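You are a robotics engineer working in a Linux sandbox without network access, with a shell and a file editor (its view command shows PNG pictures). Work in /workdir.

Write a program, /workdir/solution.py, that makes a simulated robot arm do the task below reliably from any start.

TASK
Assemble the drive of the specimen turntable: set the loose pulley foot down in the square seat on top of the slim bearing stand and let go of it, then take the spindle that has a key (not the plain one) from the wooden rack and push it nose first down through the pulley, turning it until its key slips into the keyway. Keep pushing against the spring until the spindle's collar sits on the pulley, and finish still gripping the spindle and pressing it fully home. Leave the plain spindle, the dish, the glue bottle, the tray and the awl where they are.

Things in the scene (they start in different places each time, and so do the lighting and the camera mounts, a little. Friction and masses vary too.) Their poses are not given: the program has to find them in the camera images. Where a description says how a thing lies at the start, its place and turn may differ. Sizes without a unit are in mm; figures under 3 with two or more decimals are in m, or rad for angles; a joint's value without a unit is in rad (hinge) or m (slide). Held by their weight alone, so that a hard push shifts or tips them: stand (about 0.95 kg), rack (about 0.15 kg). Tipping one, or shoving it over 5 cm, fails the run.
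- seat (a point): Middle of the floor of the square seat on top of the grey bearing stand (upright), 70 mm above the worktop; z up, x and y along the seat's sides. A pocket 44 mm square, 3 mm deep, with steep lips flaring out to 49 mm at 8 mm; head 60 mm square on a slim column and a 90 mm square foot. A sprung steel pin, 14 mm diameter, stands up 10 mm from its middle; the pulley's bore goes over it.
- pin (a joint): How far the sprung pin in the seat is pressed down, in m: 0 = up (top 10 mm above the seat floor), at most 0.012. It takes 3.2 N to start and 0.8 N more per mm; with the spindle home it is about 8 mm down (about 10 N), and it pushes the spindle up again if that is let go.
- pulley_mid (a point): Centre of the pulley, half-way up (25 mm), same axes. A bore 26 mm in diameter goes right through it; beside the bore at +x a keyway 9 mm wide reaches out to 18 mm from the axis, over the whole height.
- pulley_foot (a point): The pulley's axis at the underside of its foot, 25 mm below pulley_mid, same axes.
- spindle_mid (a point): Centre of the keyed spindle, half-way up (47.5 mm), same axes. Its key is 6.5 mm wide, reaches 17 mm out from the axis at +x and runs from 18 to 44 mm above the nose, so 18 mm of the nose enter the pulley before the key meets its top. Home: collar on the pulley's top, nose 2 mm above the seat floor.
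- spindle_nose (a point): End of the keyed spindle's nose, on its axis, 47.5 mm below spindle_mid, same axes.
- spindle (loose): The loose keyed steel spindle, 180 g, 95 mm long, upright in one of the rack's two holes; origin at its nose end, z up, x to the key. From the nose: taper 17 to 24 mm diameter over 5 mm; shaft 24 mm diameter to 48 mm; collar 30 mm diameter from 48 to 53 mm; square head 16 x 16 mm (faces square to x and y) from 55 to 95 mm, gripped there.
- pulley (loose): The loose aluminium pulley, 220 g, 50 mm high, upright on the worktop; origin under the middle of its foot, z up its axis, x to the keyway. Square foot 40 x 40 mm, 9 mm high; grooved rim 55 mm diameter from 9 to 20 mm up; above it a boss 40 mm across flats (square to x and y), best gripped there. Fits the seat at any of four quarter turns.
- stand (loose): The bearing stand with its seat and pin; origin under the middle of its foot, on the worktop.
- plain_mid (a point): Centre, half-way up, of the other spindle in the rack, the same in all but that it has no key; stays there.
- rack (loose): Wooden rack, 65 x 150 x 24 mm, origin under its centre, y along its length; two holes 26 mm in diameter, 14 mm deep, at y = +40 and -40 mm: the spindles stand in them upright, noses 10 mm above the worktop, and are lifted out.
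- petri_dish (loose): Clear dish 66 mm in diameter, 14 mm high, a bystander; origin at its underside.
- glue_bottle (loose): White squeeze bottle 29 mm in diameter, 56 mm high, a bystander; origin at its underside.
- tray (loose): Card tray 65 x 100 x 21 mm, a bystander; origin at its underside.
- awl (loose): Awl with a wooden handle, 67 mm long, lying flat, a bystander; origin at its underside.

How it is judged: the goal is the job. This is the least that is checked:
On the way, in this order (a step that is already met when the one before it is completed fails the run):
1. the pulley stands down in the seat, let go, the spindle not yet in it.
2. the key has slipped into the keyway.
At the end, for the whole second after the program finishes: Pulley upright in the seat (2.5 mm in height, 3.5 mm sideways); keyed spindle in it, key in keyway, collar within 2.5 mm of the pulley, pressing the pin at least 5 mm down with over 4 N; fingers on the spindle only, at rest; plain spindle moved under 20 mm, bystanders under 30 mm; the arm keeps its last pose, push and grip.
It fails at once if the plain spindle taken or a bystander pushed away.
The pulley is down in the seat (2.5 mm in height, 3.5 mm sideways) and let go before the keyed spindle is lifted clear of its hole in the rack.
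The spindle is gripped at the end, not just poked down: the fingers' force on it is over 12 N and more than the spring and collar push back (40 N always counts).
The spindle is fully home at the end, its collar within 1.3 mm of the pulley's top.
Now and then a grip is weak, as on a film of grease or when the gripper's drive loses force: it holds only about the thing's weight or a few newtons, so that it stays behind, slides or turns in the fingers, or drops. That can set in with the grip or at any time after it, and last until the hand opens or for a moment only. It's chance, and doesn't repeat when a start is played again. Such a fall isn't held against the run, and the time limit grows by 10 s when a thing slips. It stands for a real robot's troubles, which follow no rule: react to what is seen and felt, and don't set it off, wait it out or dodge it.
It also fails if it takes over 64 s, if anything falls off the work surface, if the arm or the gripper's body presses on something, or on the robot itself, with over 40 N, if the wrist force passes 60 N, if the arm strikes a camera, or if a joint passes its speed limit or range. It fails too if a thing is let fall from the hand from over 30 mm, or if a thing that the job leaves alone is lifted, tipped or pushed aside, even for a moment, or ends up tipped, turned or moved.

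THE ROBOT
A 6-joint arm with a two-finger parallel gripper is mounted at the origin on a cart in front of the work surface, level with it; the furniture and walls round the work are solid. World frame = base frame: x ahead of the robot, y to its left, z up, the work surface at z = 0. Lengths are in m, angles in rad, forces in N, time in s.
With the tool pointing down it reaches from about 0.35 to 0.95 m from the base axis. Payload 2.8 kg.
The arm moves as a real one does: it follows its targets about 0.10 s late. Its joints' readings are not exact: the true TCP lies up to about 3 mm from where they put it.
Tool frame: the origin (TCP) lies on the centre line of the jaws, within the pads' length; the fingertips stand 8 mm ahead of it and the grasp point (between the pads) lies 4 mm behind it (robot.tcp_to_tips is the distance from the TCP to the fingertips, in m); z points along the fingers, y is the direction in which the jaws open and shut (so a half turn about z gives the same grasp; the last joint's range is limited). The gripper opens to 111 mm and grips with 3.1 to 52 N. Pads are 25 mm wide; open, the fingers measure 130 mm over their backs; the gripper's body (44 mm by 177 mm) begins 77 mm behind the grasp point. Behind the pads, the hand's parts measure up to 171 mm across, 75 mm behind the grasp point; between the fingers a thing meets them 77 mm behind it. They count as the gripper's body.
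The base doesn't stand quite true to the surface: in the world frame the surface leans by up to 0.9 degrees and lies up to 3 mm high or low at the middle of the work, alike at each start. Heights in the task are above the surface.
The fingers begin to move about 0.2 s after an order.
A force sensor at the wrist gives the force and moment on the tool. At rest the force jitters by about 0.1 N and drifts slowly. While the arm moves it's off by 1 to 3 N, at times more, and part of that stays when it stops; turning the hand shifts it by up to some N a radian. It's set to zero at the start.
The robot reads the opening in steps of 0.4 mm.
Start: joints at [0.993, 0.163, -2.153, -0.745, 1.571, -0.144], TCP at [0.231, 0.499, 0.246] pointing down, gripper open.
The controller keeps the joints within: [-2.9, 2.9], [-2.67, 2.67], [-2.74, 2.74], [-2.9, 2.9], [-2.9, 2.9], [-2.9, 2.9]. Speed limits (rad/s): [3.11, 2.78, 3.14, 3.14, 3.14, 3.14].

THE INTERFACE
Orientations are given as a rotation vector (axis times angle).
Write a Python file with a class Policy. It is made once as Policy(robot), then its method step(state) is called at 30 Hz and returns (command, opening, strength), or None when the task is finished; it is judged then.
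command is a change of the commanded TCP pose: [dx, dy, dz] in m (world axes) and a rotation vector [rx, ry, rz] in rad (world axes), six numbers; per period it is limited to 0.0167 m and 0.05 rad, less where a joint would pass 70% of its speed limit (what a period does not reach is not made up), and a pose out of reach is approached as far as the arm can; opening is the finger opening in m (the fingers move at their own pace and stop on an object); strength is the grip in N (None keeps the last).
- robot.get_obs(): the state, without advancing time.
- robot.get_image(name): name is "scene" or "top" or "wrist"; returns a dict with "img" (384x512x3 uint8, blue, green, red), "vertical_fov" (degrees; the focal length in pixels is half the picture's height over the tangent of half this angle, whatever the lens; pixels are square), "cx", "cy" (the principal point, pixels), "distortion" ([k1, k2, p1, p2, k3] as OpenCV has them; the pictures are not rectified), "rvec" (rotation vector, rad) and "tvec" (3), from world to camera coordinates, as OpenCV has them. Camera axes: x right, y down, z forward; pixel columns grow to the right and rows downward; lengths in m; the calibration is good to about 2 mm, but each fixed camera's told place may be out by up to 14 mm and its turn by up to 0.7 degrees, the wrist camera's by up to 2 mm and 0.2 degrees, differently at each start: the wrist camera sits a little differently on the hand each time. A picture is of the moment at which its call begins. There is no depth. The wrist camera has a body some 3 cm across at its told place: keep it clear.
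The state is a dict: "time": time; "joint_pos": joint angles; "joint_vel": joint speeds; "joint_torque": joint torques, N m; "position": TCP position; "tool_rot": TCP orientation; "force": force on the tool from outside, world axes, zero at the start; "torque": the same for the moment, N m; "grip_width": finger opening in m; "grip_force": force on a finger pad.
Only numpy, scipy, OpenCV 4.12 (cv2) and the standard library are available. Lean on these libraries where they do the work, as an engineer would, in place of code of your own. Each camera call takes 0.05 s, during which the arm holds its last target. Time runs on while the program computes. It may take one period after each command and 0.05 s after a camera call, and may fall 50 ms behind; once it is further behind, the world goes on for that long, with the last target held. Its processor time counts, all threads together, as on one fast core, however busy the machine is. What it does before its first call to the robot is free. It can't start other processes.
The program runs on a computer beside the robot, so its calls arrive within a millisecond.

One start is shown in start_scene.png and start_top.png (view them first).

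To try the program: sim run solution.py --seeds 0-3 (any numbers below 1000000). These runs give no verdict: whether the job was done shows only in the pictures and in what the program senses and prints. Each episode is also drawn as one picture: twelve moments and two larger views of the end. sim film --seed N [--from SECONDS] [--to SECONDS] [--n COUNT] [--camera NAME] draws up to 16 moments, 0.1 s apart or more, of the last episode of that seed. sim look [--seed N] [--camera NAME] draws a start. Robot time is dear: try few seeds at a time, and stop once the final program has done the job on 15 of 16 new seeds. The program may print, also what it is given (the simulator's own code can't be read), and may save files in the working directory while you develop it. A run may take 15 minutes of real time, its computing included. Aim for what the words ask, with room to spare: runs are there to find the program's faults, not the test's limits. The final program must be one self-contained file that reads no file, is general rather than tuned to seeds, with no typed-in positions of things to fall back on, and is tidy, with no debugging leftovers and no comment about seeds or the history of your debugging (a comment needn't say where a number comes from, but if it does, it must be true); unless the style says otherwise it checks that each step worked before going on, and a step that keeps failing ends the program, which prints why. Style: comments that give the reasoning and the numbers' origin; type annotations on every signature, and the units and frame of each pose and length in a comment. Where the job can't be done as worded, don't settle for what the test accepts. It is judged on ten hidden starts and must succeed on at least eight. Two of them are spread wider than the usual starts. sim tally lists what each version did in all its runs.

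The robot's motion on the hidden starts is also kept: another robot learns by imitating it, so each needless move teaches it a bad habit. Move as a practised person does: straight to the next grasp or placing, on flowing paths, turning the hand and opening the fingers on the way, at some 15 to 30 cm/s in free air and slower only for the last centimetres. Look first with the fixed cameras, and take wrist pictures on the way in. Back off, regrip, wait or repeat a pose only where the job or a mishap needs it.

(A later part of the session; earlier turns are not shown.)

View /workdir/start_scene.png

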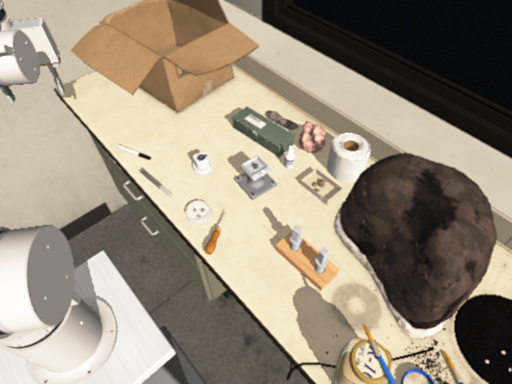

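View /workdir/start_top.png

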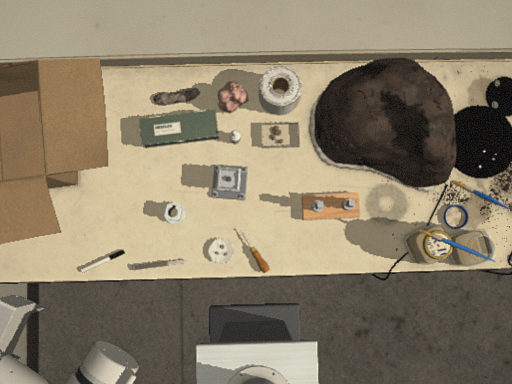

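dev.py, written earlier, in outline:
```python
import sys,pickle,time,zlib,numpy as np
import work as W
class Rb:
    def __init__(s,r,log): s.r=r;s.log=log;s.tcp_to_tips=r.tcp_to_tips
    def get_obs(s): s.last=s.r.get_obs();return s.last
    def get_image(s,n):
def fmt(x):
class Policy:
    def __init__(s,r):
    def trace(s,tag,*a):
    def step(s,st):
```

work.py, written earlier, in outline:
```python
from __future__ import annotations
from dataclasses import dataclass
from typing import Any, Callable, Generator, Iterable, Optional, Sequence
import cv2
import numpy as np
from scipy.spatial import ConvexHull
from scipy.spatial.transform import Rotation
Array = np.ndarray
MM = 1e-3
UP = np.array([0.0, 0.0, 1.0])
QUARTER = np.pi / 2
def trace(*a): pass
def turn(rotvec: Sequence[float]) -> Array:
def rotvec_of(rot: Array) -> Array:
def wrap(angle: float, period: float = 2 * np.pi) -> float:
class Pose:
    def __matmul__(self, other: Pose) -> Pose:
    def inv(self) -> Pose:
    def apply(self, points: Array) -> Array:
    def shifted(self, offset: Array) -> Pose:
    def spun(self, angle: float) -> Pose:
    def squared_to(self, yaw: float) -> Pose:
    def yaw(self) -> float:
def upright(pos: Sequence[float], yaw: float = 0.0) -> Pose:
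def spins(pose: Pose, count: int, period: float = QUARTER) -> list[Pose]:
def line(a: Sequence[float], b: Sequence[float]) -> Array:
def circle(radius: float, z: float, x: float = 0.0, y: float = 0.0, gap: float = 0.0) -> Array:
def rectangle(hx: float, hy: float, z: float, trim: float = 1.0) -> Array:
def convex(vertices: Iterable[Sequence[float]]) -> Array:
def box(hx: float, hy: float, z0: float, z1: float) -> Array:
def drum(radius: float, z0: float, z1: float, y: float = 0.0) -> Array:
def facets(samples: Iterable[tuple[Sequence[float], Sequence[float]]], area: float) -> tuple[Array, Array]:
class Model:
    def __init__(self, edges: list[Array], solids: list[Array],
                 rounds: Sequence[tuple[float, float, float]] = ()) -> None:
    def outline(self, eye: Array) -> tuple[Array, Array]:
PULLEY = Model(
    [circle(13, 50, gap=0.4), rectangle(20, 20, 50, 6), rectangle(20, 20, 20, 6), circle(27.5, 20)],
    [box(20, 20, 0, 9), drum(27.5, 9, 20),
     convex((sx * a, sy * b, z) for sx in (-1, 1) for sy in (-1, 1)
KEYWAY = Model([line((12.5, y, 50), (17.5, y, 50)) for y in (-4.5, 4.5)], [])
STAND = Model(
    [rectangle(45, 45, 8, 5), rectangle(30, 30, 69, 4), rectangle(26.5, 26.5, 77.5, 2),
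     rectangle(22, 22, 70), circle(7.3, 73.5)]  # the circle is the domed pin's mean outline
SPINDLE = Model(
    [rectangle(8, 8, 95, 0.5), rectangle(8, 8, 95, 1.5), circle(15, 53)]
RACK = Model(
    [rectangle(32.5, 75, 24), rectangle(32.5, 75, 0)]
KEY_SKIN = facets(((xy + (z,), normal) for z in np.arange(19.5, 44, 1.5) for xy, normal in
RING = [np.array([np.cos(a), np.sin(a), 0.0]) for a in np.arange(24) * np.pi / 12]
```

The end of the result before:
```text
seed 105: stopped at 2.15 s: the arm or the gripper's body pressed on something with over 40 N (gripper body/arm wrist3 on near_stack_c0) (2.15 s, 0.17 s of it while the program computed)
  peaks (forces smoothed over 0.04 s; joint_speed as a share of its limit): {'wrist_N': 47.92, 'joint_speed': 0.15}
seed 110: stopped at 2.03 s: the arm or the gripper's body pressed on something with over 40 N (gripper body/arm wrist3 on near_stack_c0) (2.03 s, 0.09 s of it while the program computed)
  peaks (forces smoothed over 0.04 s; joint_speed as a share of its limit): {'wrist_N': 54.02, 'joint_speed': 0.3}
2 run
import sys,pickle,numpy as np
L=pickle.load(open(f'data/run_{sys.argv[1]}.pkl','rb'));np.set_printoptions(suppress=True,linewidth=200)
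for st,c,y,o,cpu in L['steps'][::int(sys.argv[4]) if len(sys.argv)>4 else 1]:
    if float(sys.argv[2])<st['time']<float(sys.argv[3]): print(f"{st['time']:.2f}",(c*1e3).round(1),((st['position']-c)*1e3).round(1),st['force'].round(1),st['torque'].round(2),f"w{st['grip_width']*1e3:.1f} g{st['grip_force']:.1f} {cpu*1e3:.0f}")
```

```bash
cd /workdir && sim film --seed 105 --from 1.2 --n 4 --camera scene; sim film --seed 110 --from 1.2 --n 4 --camera top; sim look --help; ls -t *.png pics looks | head -20; cat o1.txt
```

```text
picture: /workdir/pics/part_0_105.png
picture: /workdir/pics/part_1_110.png
usage: sim look [-h] [--seed SEED] [--camera CAMERA]

options:
  -h, --help       show this help message and exit
  --seed SEED
  --camera CAMERA
a.png
b.png
f7.png
f0.png
d.png
c.png
start_scene.png
start_top.png

pics:
part_1_110.png
part_0_105.png
film_39_110.png
film_39_105.png
look_61.png
look_60.png
look_59.png
look_58.png
look_57.png
look_56.png
seed 105: stopped at 2.15 s: the arm or the gripper's body pressed on something with over 40 N (gripper body/arm wrist3 on near_stack_c0) (2.15 s, 0.17 s of it while the program computed)
  peaks (forces smoothed over 0.04 s; joint_speed as a share of its limit): {'wrist_N': 47.92, 'joint_speed': 0.15}
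seed 110: stopped at 2.03 s: the arm or the gripper's body pressed on something with over 40 N (gripper body/arm wrist3 on near_stack_c0) (2.03 s, 0.09 s of it while the program computed)
  peaks (forces smoothed over 0.04 s; joint_speed as a share of its limit): {'wrist_N': 54.02, 'joint_speed': 0.3}
seed 105 drawn, picture: /workdir/pics/film_39_105.png
seed 110 drawn, picture: /workdir/pics/film_39_110.png
2 run
```

View /workdir/pics/film_39_105.png

View /workdir/pics/film_39_110.png

View /workdir/pics/part_1_110.png

View /workdir/pics/part_0_105.png

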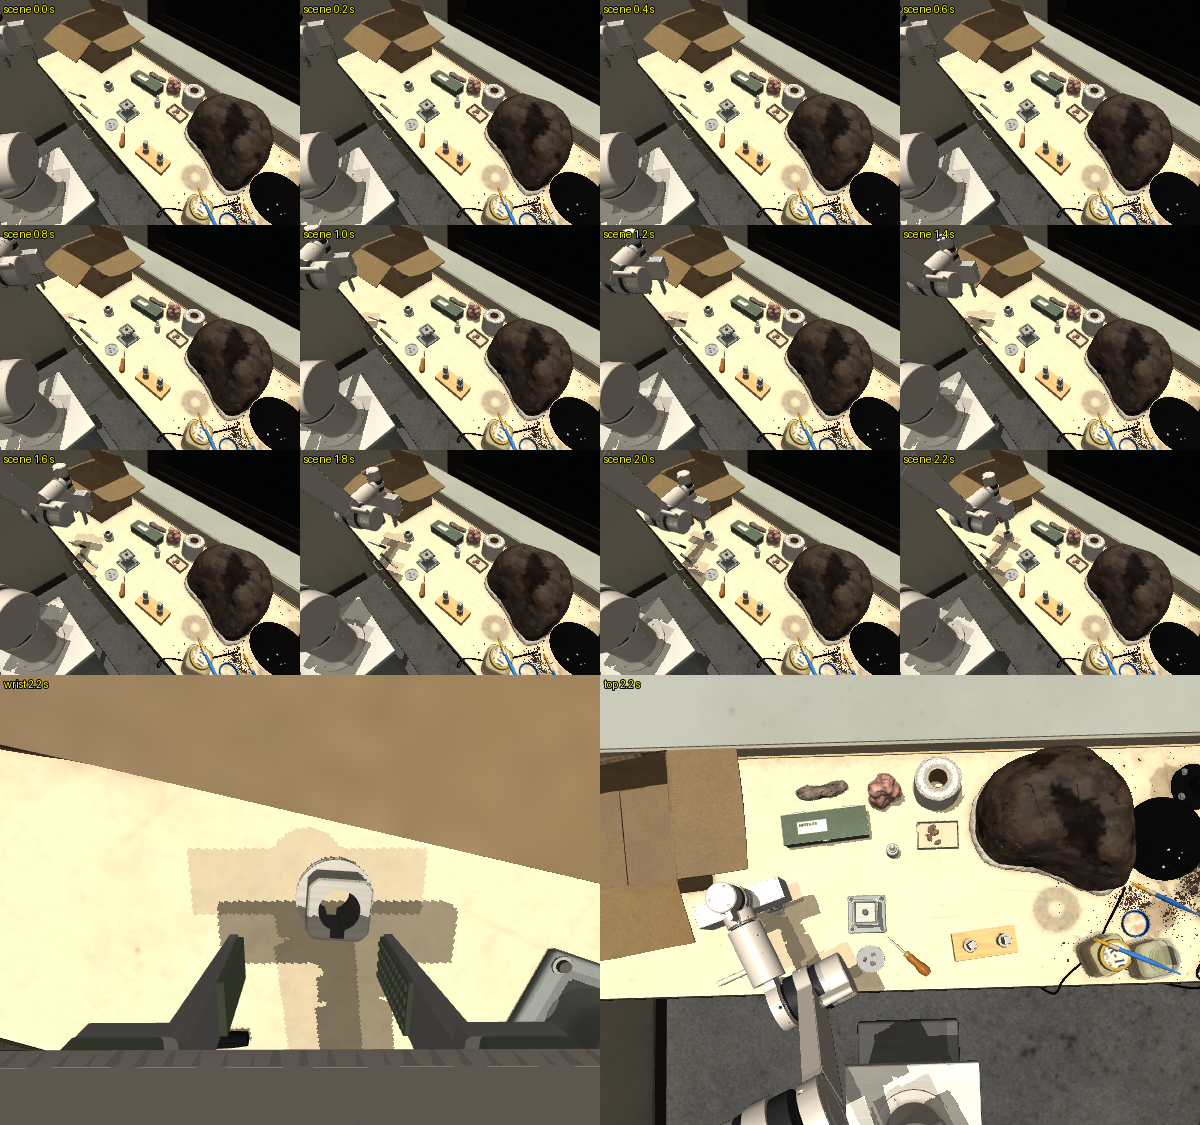

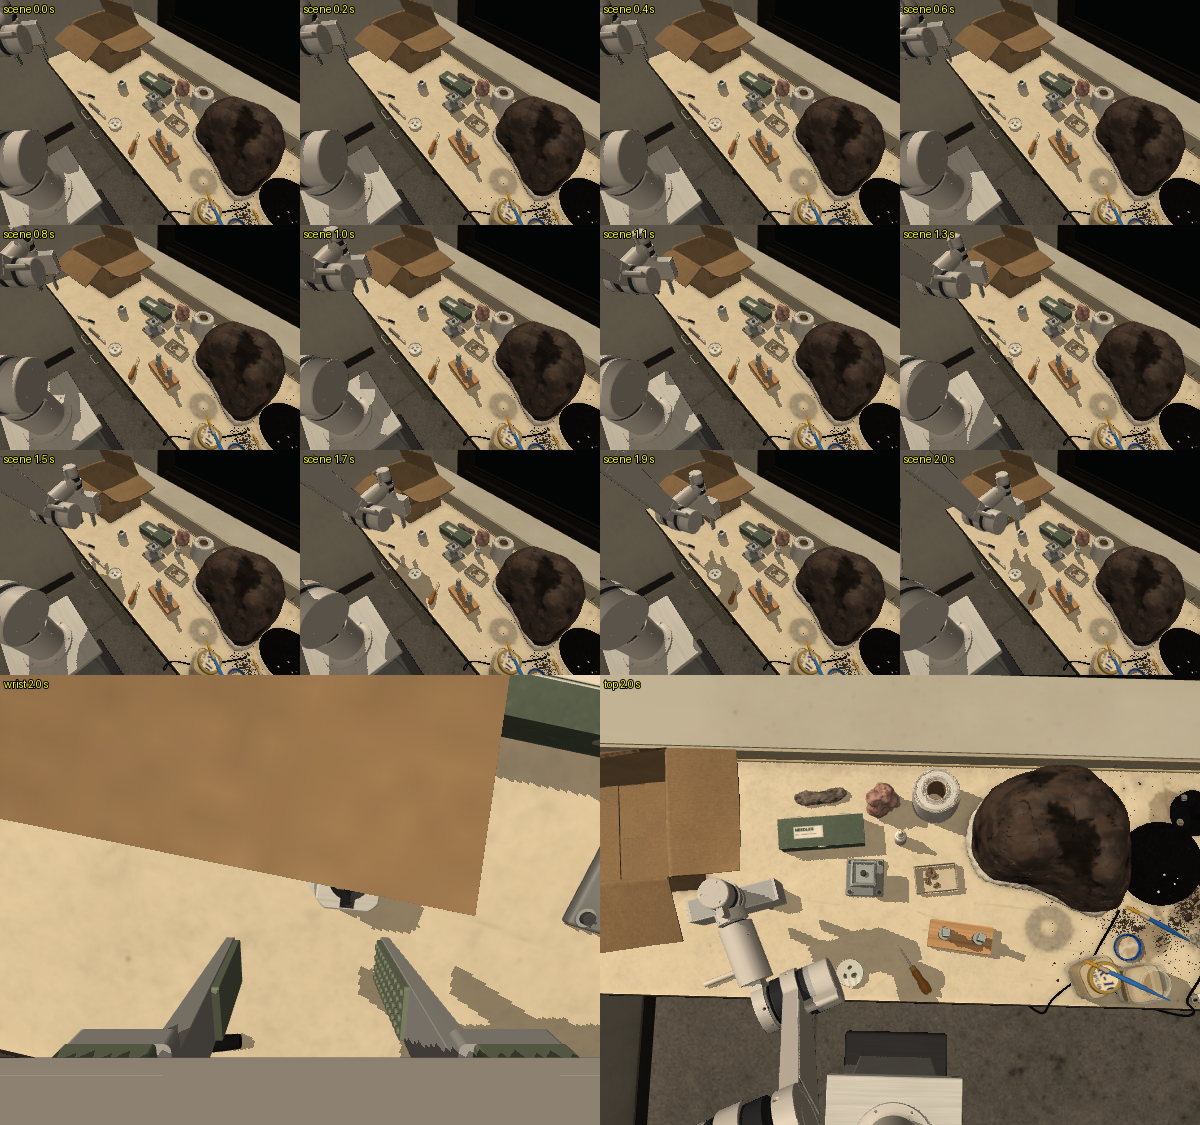

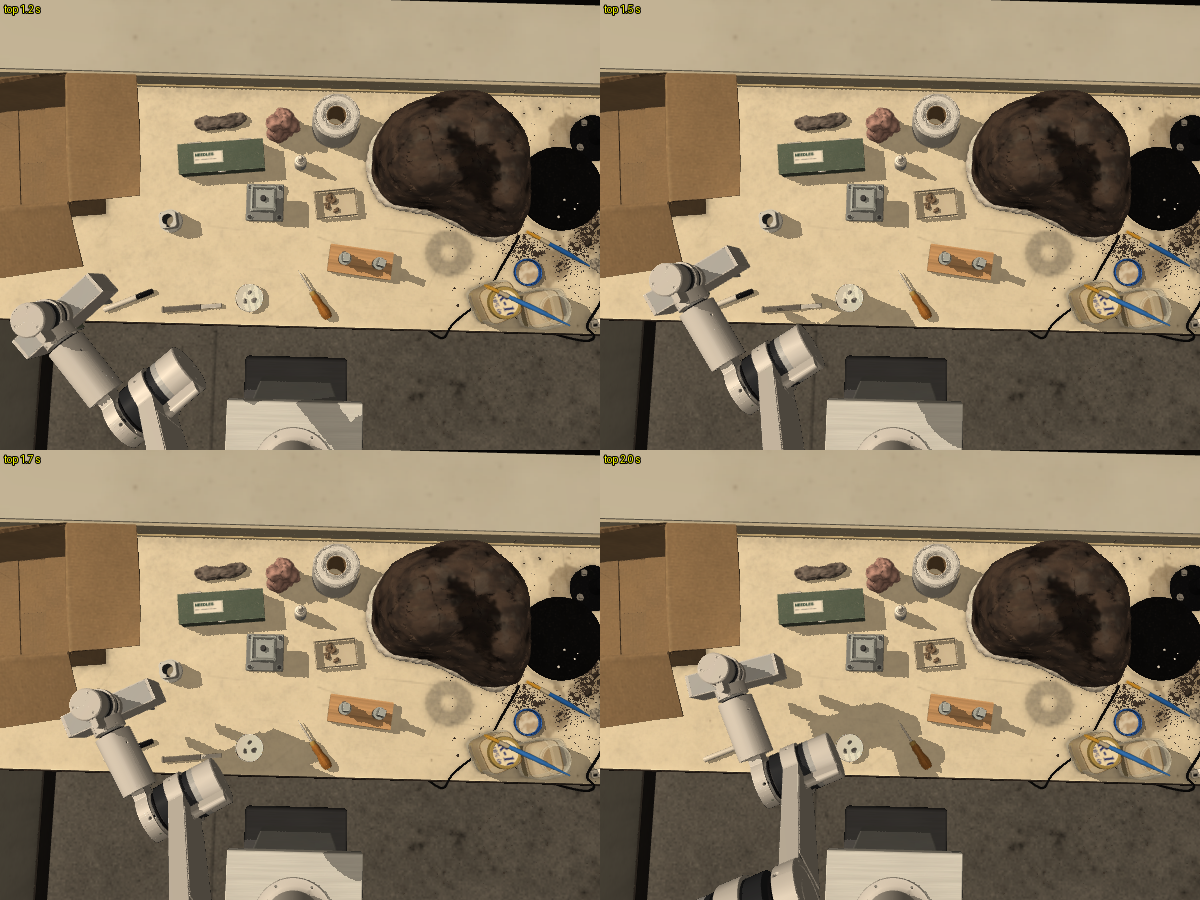

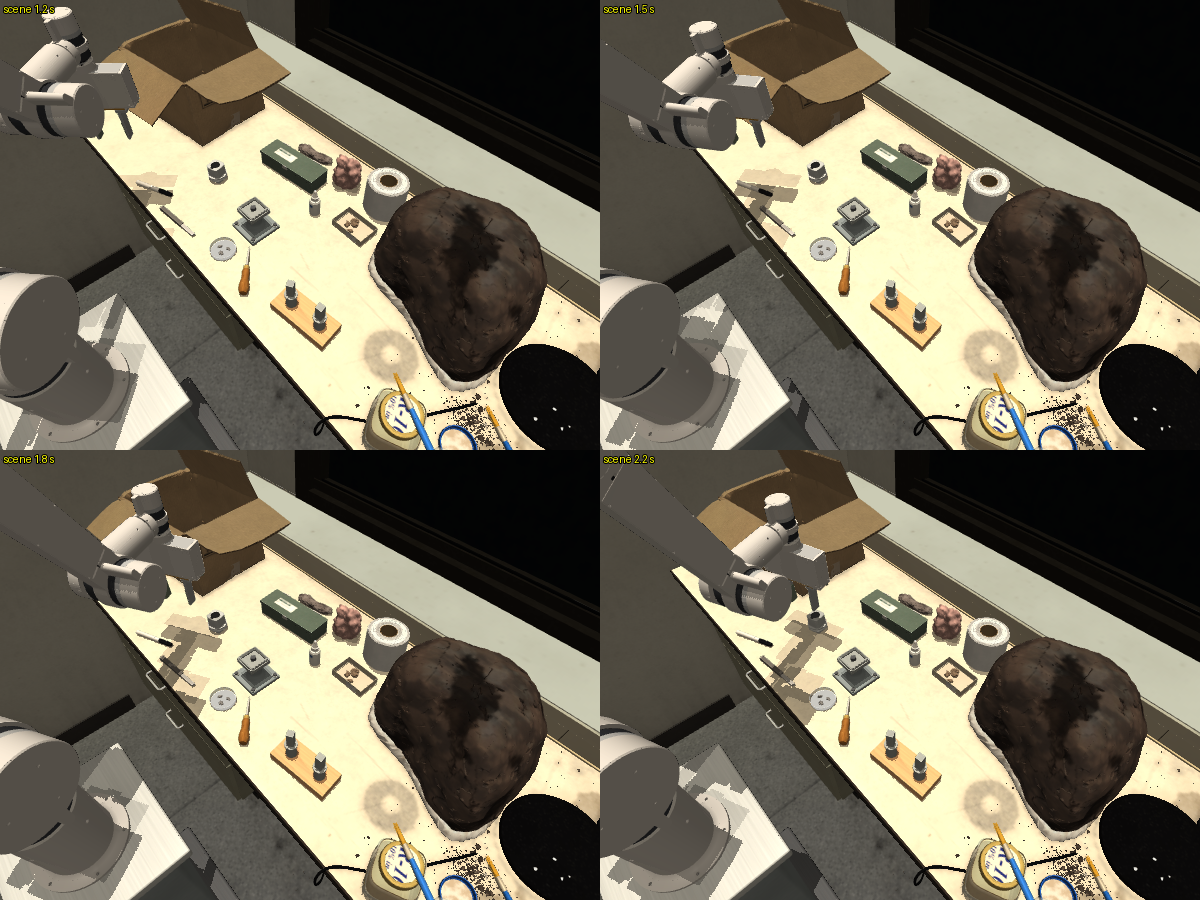

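```bash
cd /workdir && cat > touch.py <<'E'
import sys;sys.path.insert(0,'/workdir')
import dev,numpy as np
class Policy(dev.Policy):
    def fault(s,st,out):
        if np.linalg.norm(st['force'])>7 or st['time']>3:
            print('contact',st['time'],np.round(st['position'],4),s.p.arm.tool.yaw,st['force'].round(1),st['torque'].round(2));return None
        return out
E
sim run touch.py --seeds 105,110; cat dbg.py
```

```text
seed 105: ran (2.07 s, 0.08 s of it while the program computed)
  peaks (forces smoothed over 0.04 s; joint_speed as a share of its limit): {'wrist_N': 54.22, 'joint_speed': 0.18}
  printed:
    contact 2.0667 [0.5234 0.3312 0.0972] 0.3360701672917304 [-72.4 -23.   66.1] [2.34 8.37 5.54]
    log ee2c
    0.00 votes [2.89 1.83 1.46] [0.63 0.46 0.36]
    1.05 track PULLEY 2 [541.6 318.5  -0. ] r[ 0.   0.  16.2] 0.72 0.79
    1.50 track PULLEY 3 [541.7 317.4   0. ] r[ 0.   0.  15.5] 1.00 0.70
    1.92 track PULLEY 4 [541.8 315.9  -1.3] r[ 0.   0.  15.5] 1.00 0.83
seed 110: stopped at 2.06 s: the arm or the gripper's body pressed on something with over 40 N (gripper body/arm wrist3 on near_stack_c0) (2.06 s, 0.12 s of it while the program computed)
  peaks (forces smoothed over 0.04 s; joint_speed as a share of its limit): {'wrist_N': 53.36, 'joint_speed': 0.33}
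seed 105 drawn, picture: /workdir/pics/film_41_105.png
seed 110 drawn, picture: /workdir/pics/film_41_110.png
2 run
import cv2,numpy as np
def draw(view,items,S=4,size=400):
    allp=[view.project(p.apply(view.edges(m,p,False)[0])) for m,p in items]
    P=np.vstack(allp);c=(P.min(0)+P.max(0))/2;r=(P.max(0)-P.min(0)).max()/2*1.25+3;s=size/2/r
    M=np.array([[s,0,size/2-s*c[0]],[0,s,size/2-s*c[1]]])
    im=cv2.warpAffine((255*(view.image/255)**.7).astype(np.uint8),M,(size,size),flags=cv2.INTER_CUBIC)
    for m,p in items:
        e=view.edges(m,p)[0]
        if len(e):
            for q in view.project(p.apply(e))*s+M[:,2]: cv2.circle(im,tuple((q*8).astype(int)),9,(0,0,255),-1,cv2.LINE_AA,3)
    return im
def txt(im,t): cv2.putText(im,t,(3,14),0,.45,(255,0,0),1);return im
def grid(t,n,f):
    t=list(t)
    while len(t)%n:t.append(t[0]*0)
    cv2.imwrite(f,np.vstack([np.hstack(t[i:i+n]) for i in range(0,len(t),n)]))
```

```bash
cd /workdir && cat > t13.py <<'E'
from work import *;import pickle
L=pickle.load(open('data/run_ee2c.pkl','rb'))
ims=[]
for n,st,d in L['pics']:
    v=View(d);print(n,v.eye.round(3),np.round(st['position'],3))
    if n=='wrist':print((Pose(turn(st['tool_rot']),np.array(st['position'])).inv()).apply(v.eye).round(3))
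t=cv2.resize(L['pics'][0][2]['img'][40:260,0:220],None,fx=4,fy=4,interpolation=cv2.INTER_CUBIC)
s=cv2.resize(L['pics'][1][2]['img'][0:220,40:260],None,fx=4,fy=4,interpolation=cv2.INTER_CUBIC)
cv2.imwrite('a.png',np.hstack([t,s]))
cv2.imwrite('b.png',np.hstack([p[2]['img'] for p in L['pics'][2:]]))
E
python t13.py
```

View /workdir/a.png

View /workdir/b.png

```text
top [0.433 0.025 1.392] [0.231 0.499 0.246]
scene [ 0.179 -0.465  0.805] [0.231 0.499 0.246]
wrist [0.38  0.509 0.352] [0.334 0.448 0.198]
[ 0.076 -0.003 -0.154]
wrist [0.489 0.441 0.299] [0.428 0.393 0.145]
[ 0.076 -0.003 -0.154]
wrist [0.575 0.374 0.259] [0.504 0.342 0.105]
[ 0.076 -0.003 -0.154]
```

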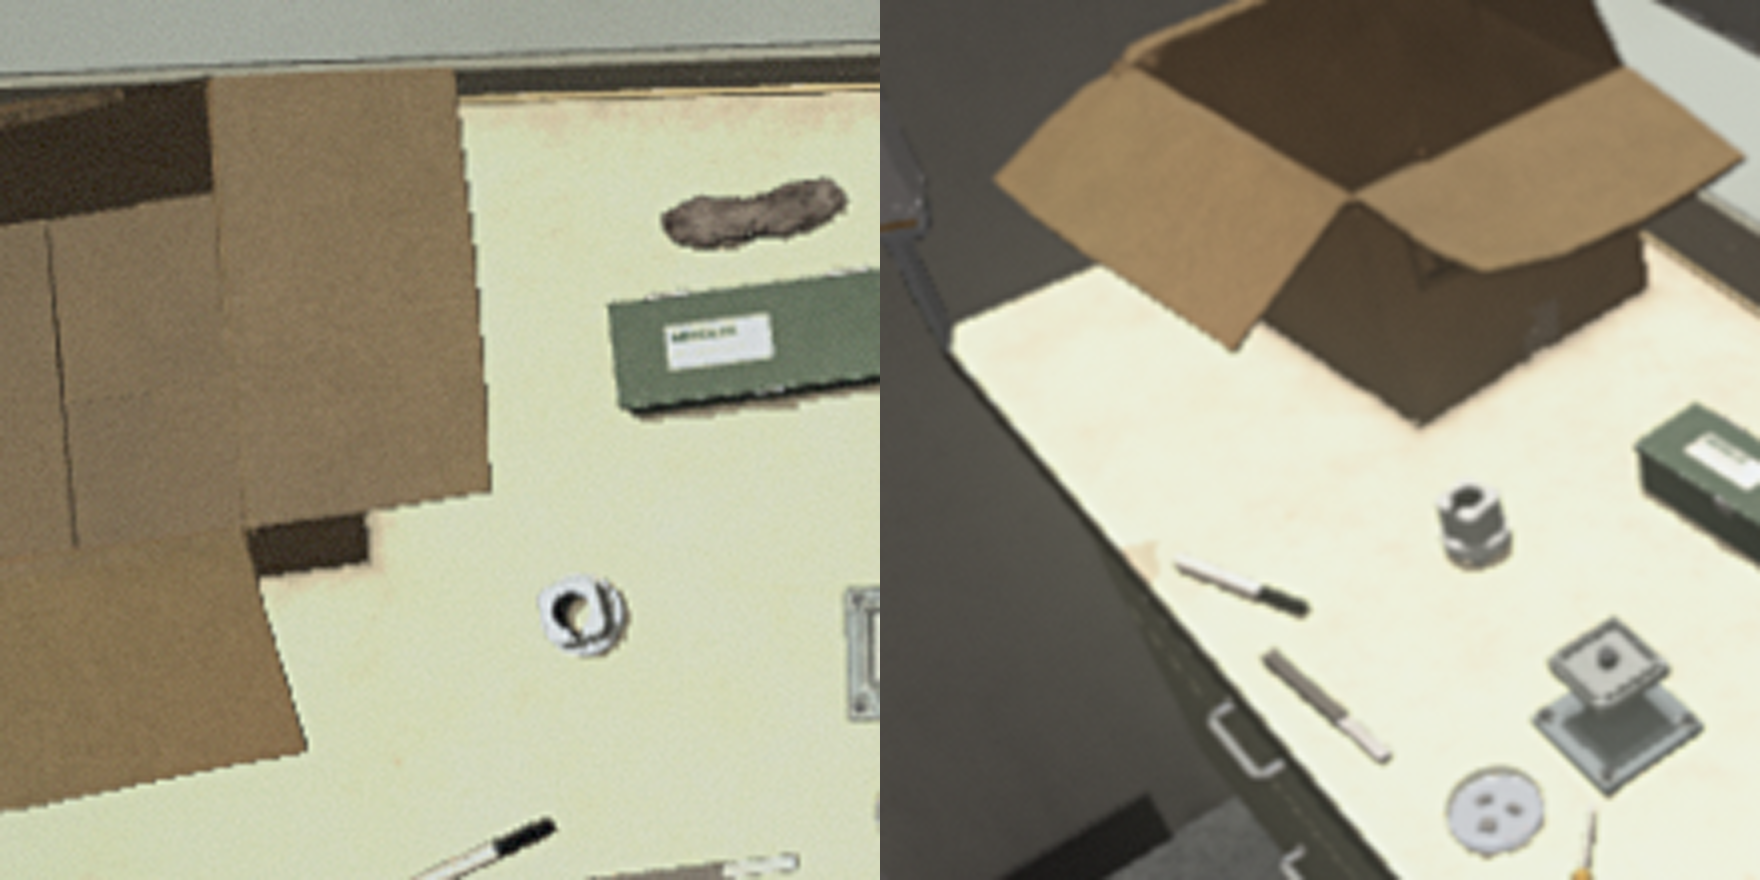

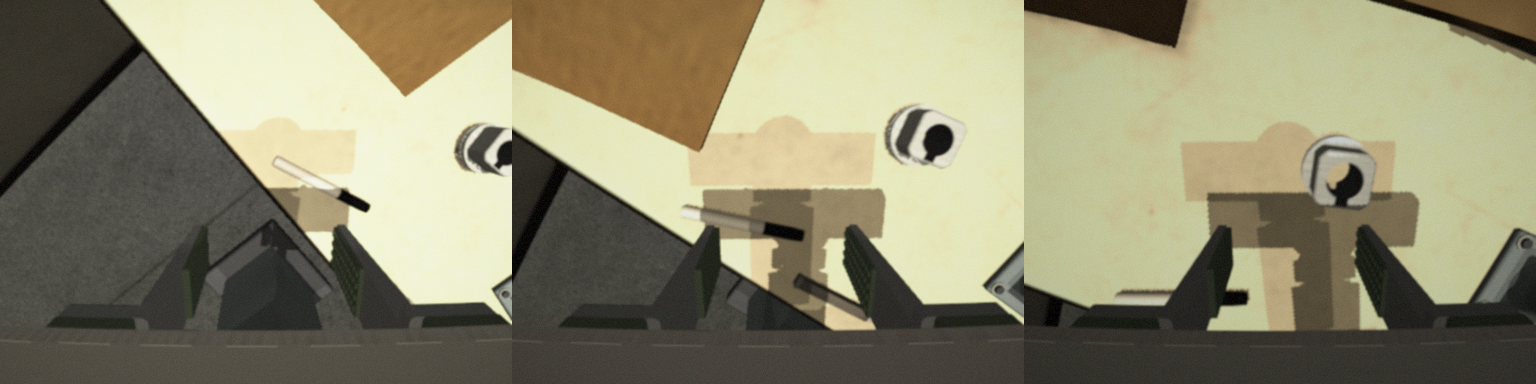

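```bash
cd /workdir && cat > t14.py <<'E'
from work import *;import pickle
L=pickle.load(open('data/run_ee2c.pkl','rb'));V=[View(p[2]) for p in L['pics']]
def tri(obs):
    A=np.zeros((3,3));b=np.zeros(3);R=[]
    for i,px in obs:
        d=V[i].on_level(np.array(px,float),0)-V[i].eye;d/=np.linalg.norm(d);M=np.eye(3)-np.outer(d,d);A+=M;b+=M@V[i].eye;R.append((M,V[i].eye))
    p=np.linalg.solve(A,b);return p.round(3),[round(np.linalg.norm(M@(p-e)),3) for M,e in R]
T=lambda x,y:(0,(x/4-.4,y/4+40-.4));S=lambda x,y:(1,((x-880)/4+40-.4,y/4-.4))
print('front flap corner',tri([T(308,750),S(1237,352)]),tri([(2,(405,96)),(3,(700-512,151))]))
print('side flap corner',tri([T(491,490),S(1485,271)]))
print('rim corner',tri([T(246,530),S(1352,197)]))
print('foot corner',tri([T(368,562),S(1420,428)]),V[4].on_level(np.array([1175-1024,46]),0))
print('side flap far',tri([T(456,70),S(1743,158)]))
import glob
for f in sorted(glob.glob('data/run_*')):
    L=pickle.load(open(f,'rb'));best=[]
    for st,*_ in L['steps']:
        t=Pose(turn(st['tool_rot']),np.array(st['position']))
        c=t.apply(np.array([(22,y,-81) for y in range(-88,89,8)])*MM)
        k=np.minimum(c[:,0]-.52,c[:,1]-.407);best.append((k.max().round(3),c[k.argmax()].round(3).tolist(),round(t.yaw,2)))
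    print(f,max(best))
E
python t14.py
```

```text
front flap corner (array([0.461, 0.484, 0.143]), [np.float64(0.008), np.float64(0.008)]) (array([0.452, 0.456, 0.151]), [np.float64(0.001), np.float64(0.001)])
side flap corner (array([0.608, 0.349, 0.212]), [np.float64(0.006), np.float64(0.006)])
rim corner (array([0.588, 0.494, 0.216]), [np.float64(0.008), np.float64(0.008)])
foot corner (array([ 0.594,  0.498, -0.014]), [np.float64(0.008), np.float64(0.008)]) [0.58166595 0.46575641 0.        ]
side flap far (array([0.872, 0.376, 0.185]), [np.float64(0.006), np.float64(0.006)])
data/run_175a.pkl (np.float64(-0.03), [0.496, 0.377, 0.196], 0.41)
data/run_17cc.pkl (np.float64(-0.027), [0.494, 0.38, 0.183], 0.67)
data/run_1c01.pkl (np.float64(-0.071), [0.451, 0.336, 0.18], 0.07)
data/run_26e8.pkl (np.float64(-0.068), [0.456, 0.339, 0.153], 0.77)
data/run_2715.pkl (np.float64(-0.072), [0.452, 0.335, 0.206], 0.39)
data/run_35f2.pkl (np.float64(-0.075), [0.448, 0.332, 0.267], 0.91)
data/run_3773.pkl (np.float64(-0.05), [0.47, 0.359, 0.209], 0.33)
data/run_5717.pkl (np.float64(-0.078), [0.445, 0.329, 0.257], 0.92)
data/run_91c0.pkl (np.float64(-0.063), [0.46, 0.344, 0.236], 0.92)
data/run_9dac.pkl (np.float64(-0.042), [0.487, 0.365, 0.182], 0.63)
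data/run_cdda.pkl (np.float64(-0.107), [0.413, 0.304, 0.261], 0.69)
data/run_d66f.pkl (np.float64(-0.042), [0.478, 0.368, 0.143], 0.4)
data/run_dfed.pkl (np.float64(-0.042), [0.479, 0.365, 0.189], 0.21)
data/run_e25e.pkl (np.float64(-0.048), [0.476, 0.359, 0.158], 0.68)
data/run_ee2c.pkl (np.float64(-0.001), [0.521, 0.406, 0.179], 0.34)
data/run_fa88.pkl (np.float64(-0.052), [0.468, 0.355, 0.157], 0.79)
data/run_ff5d.pkl (np.float64(-0.088), [0.438, 0.319, 0.256], 0.89)
```

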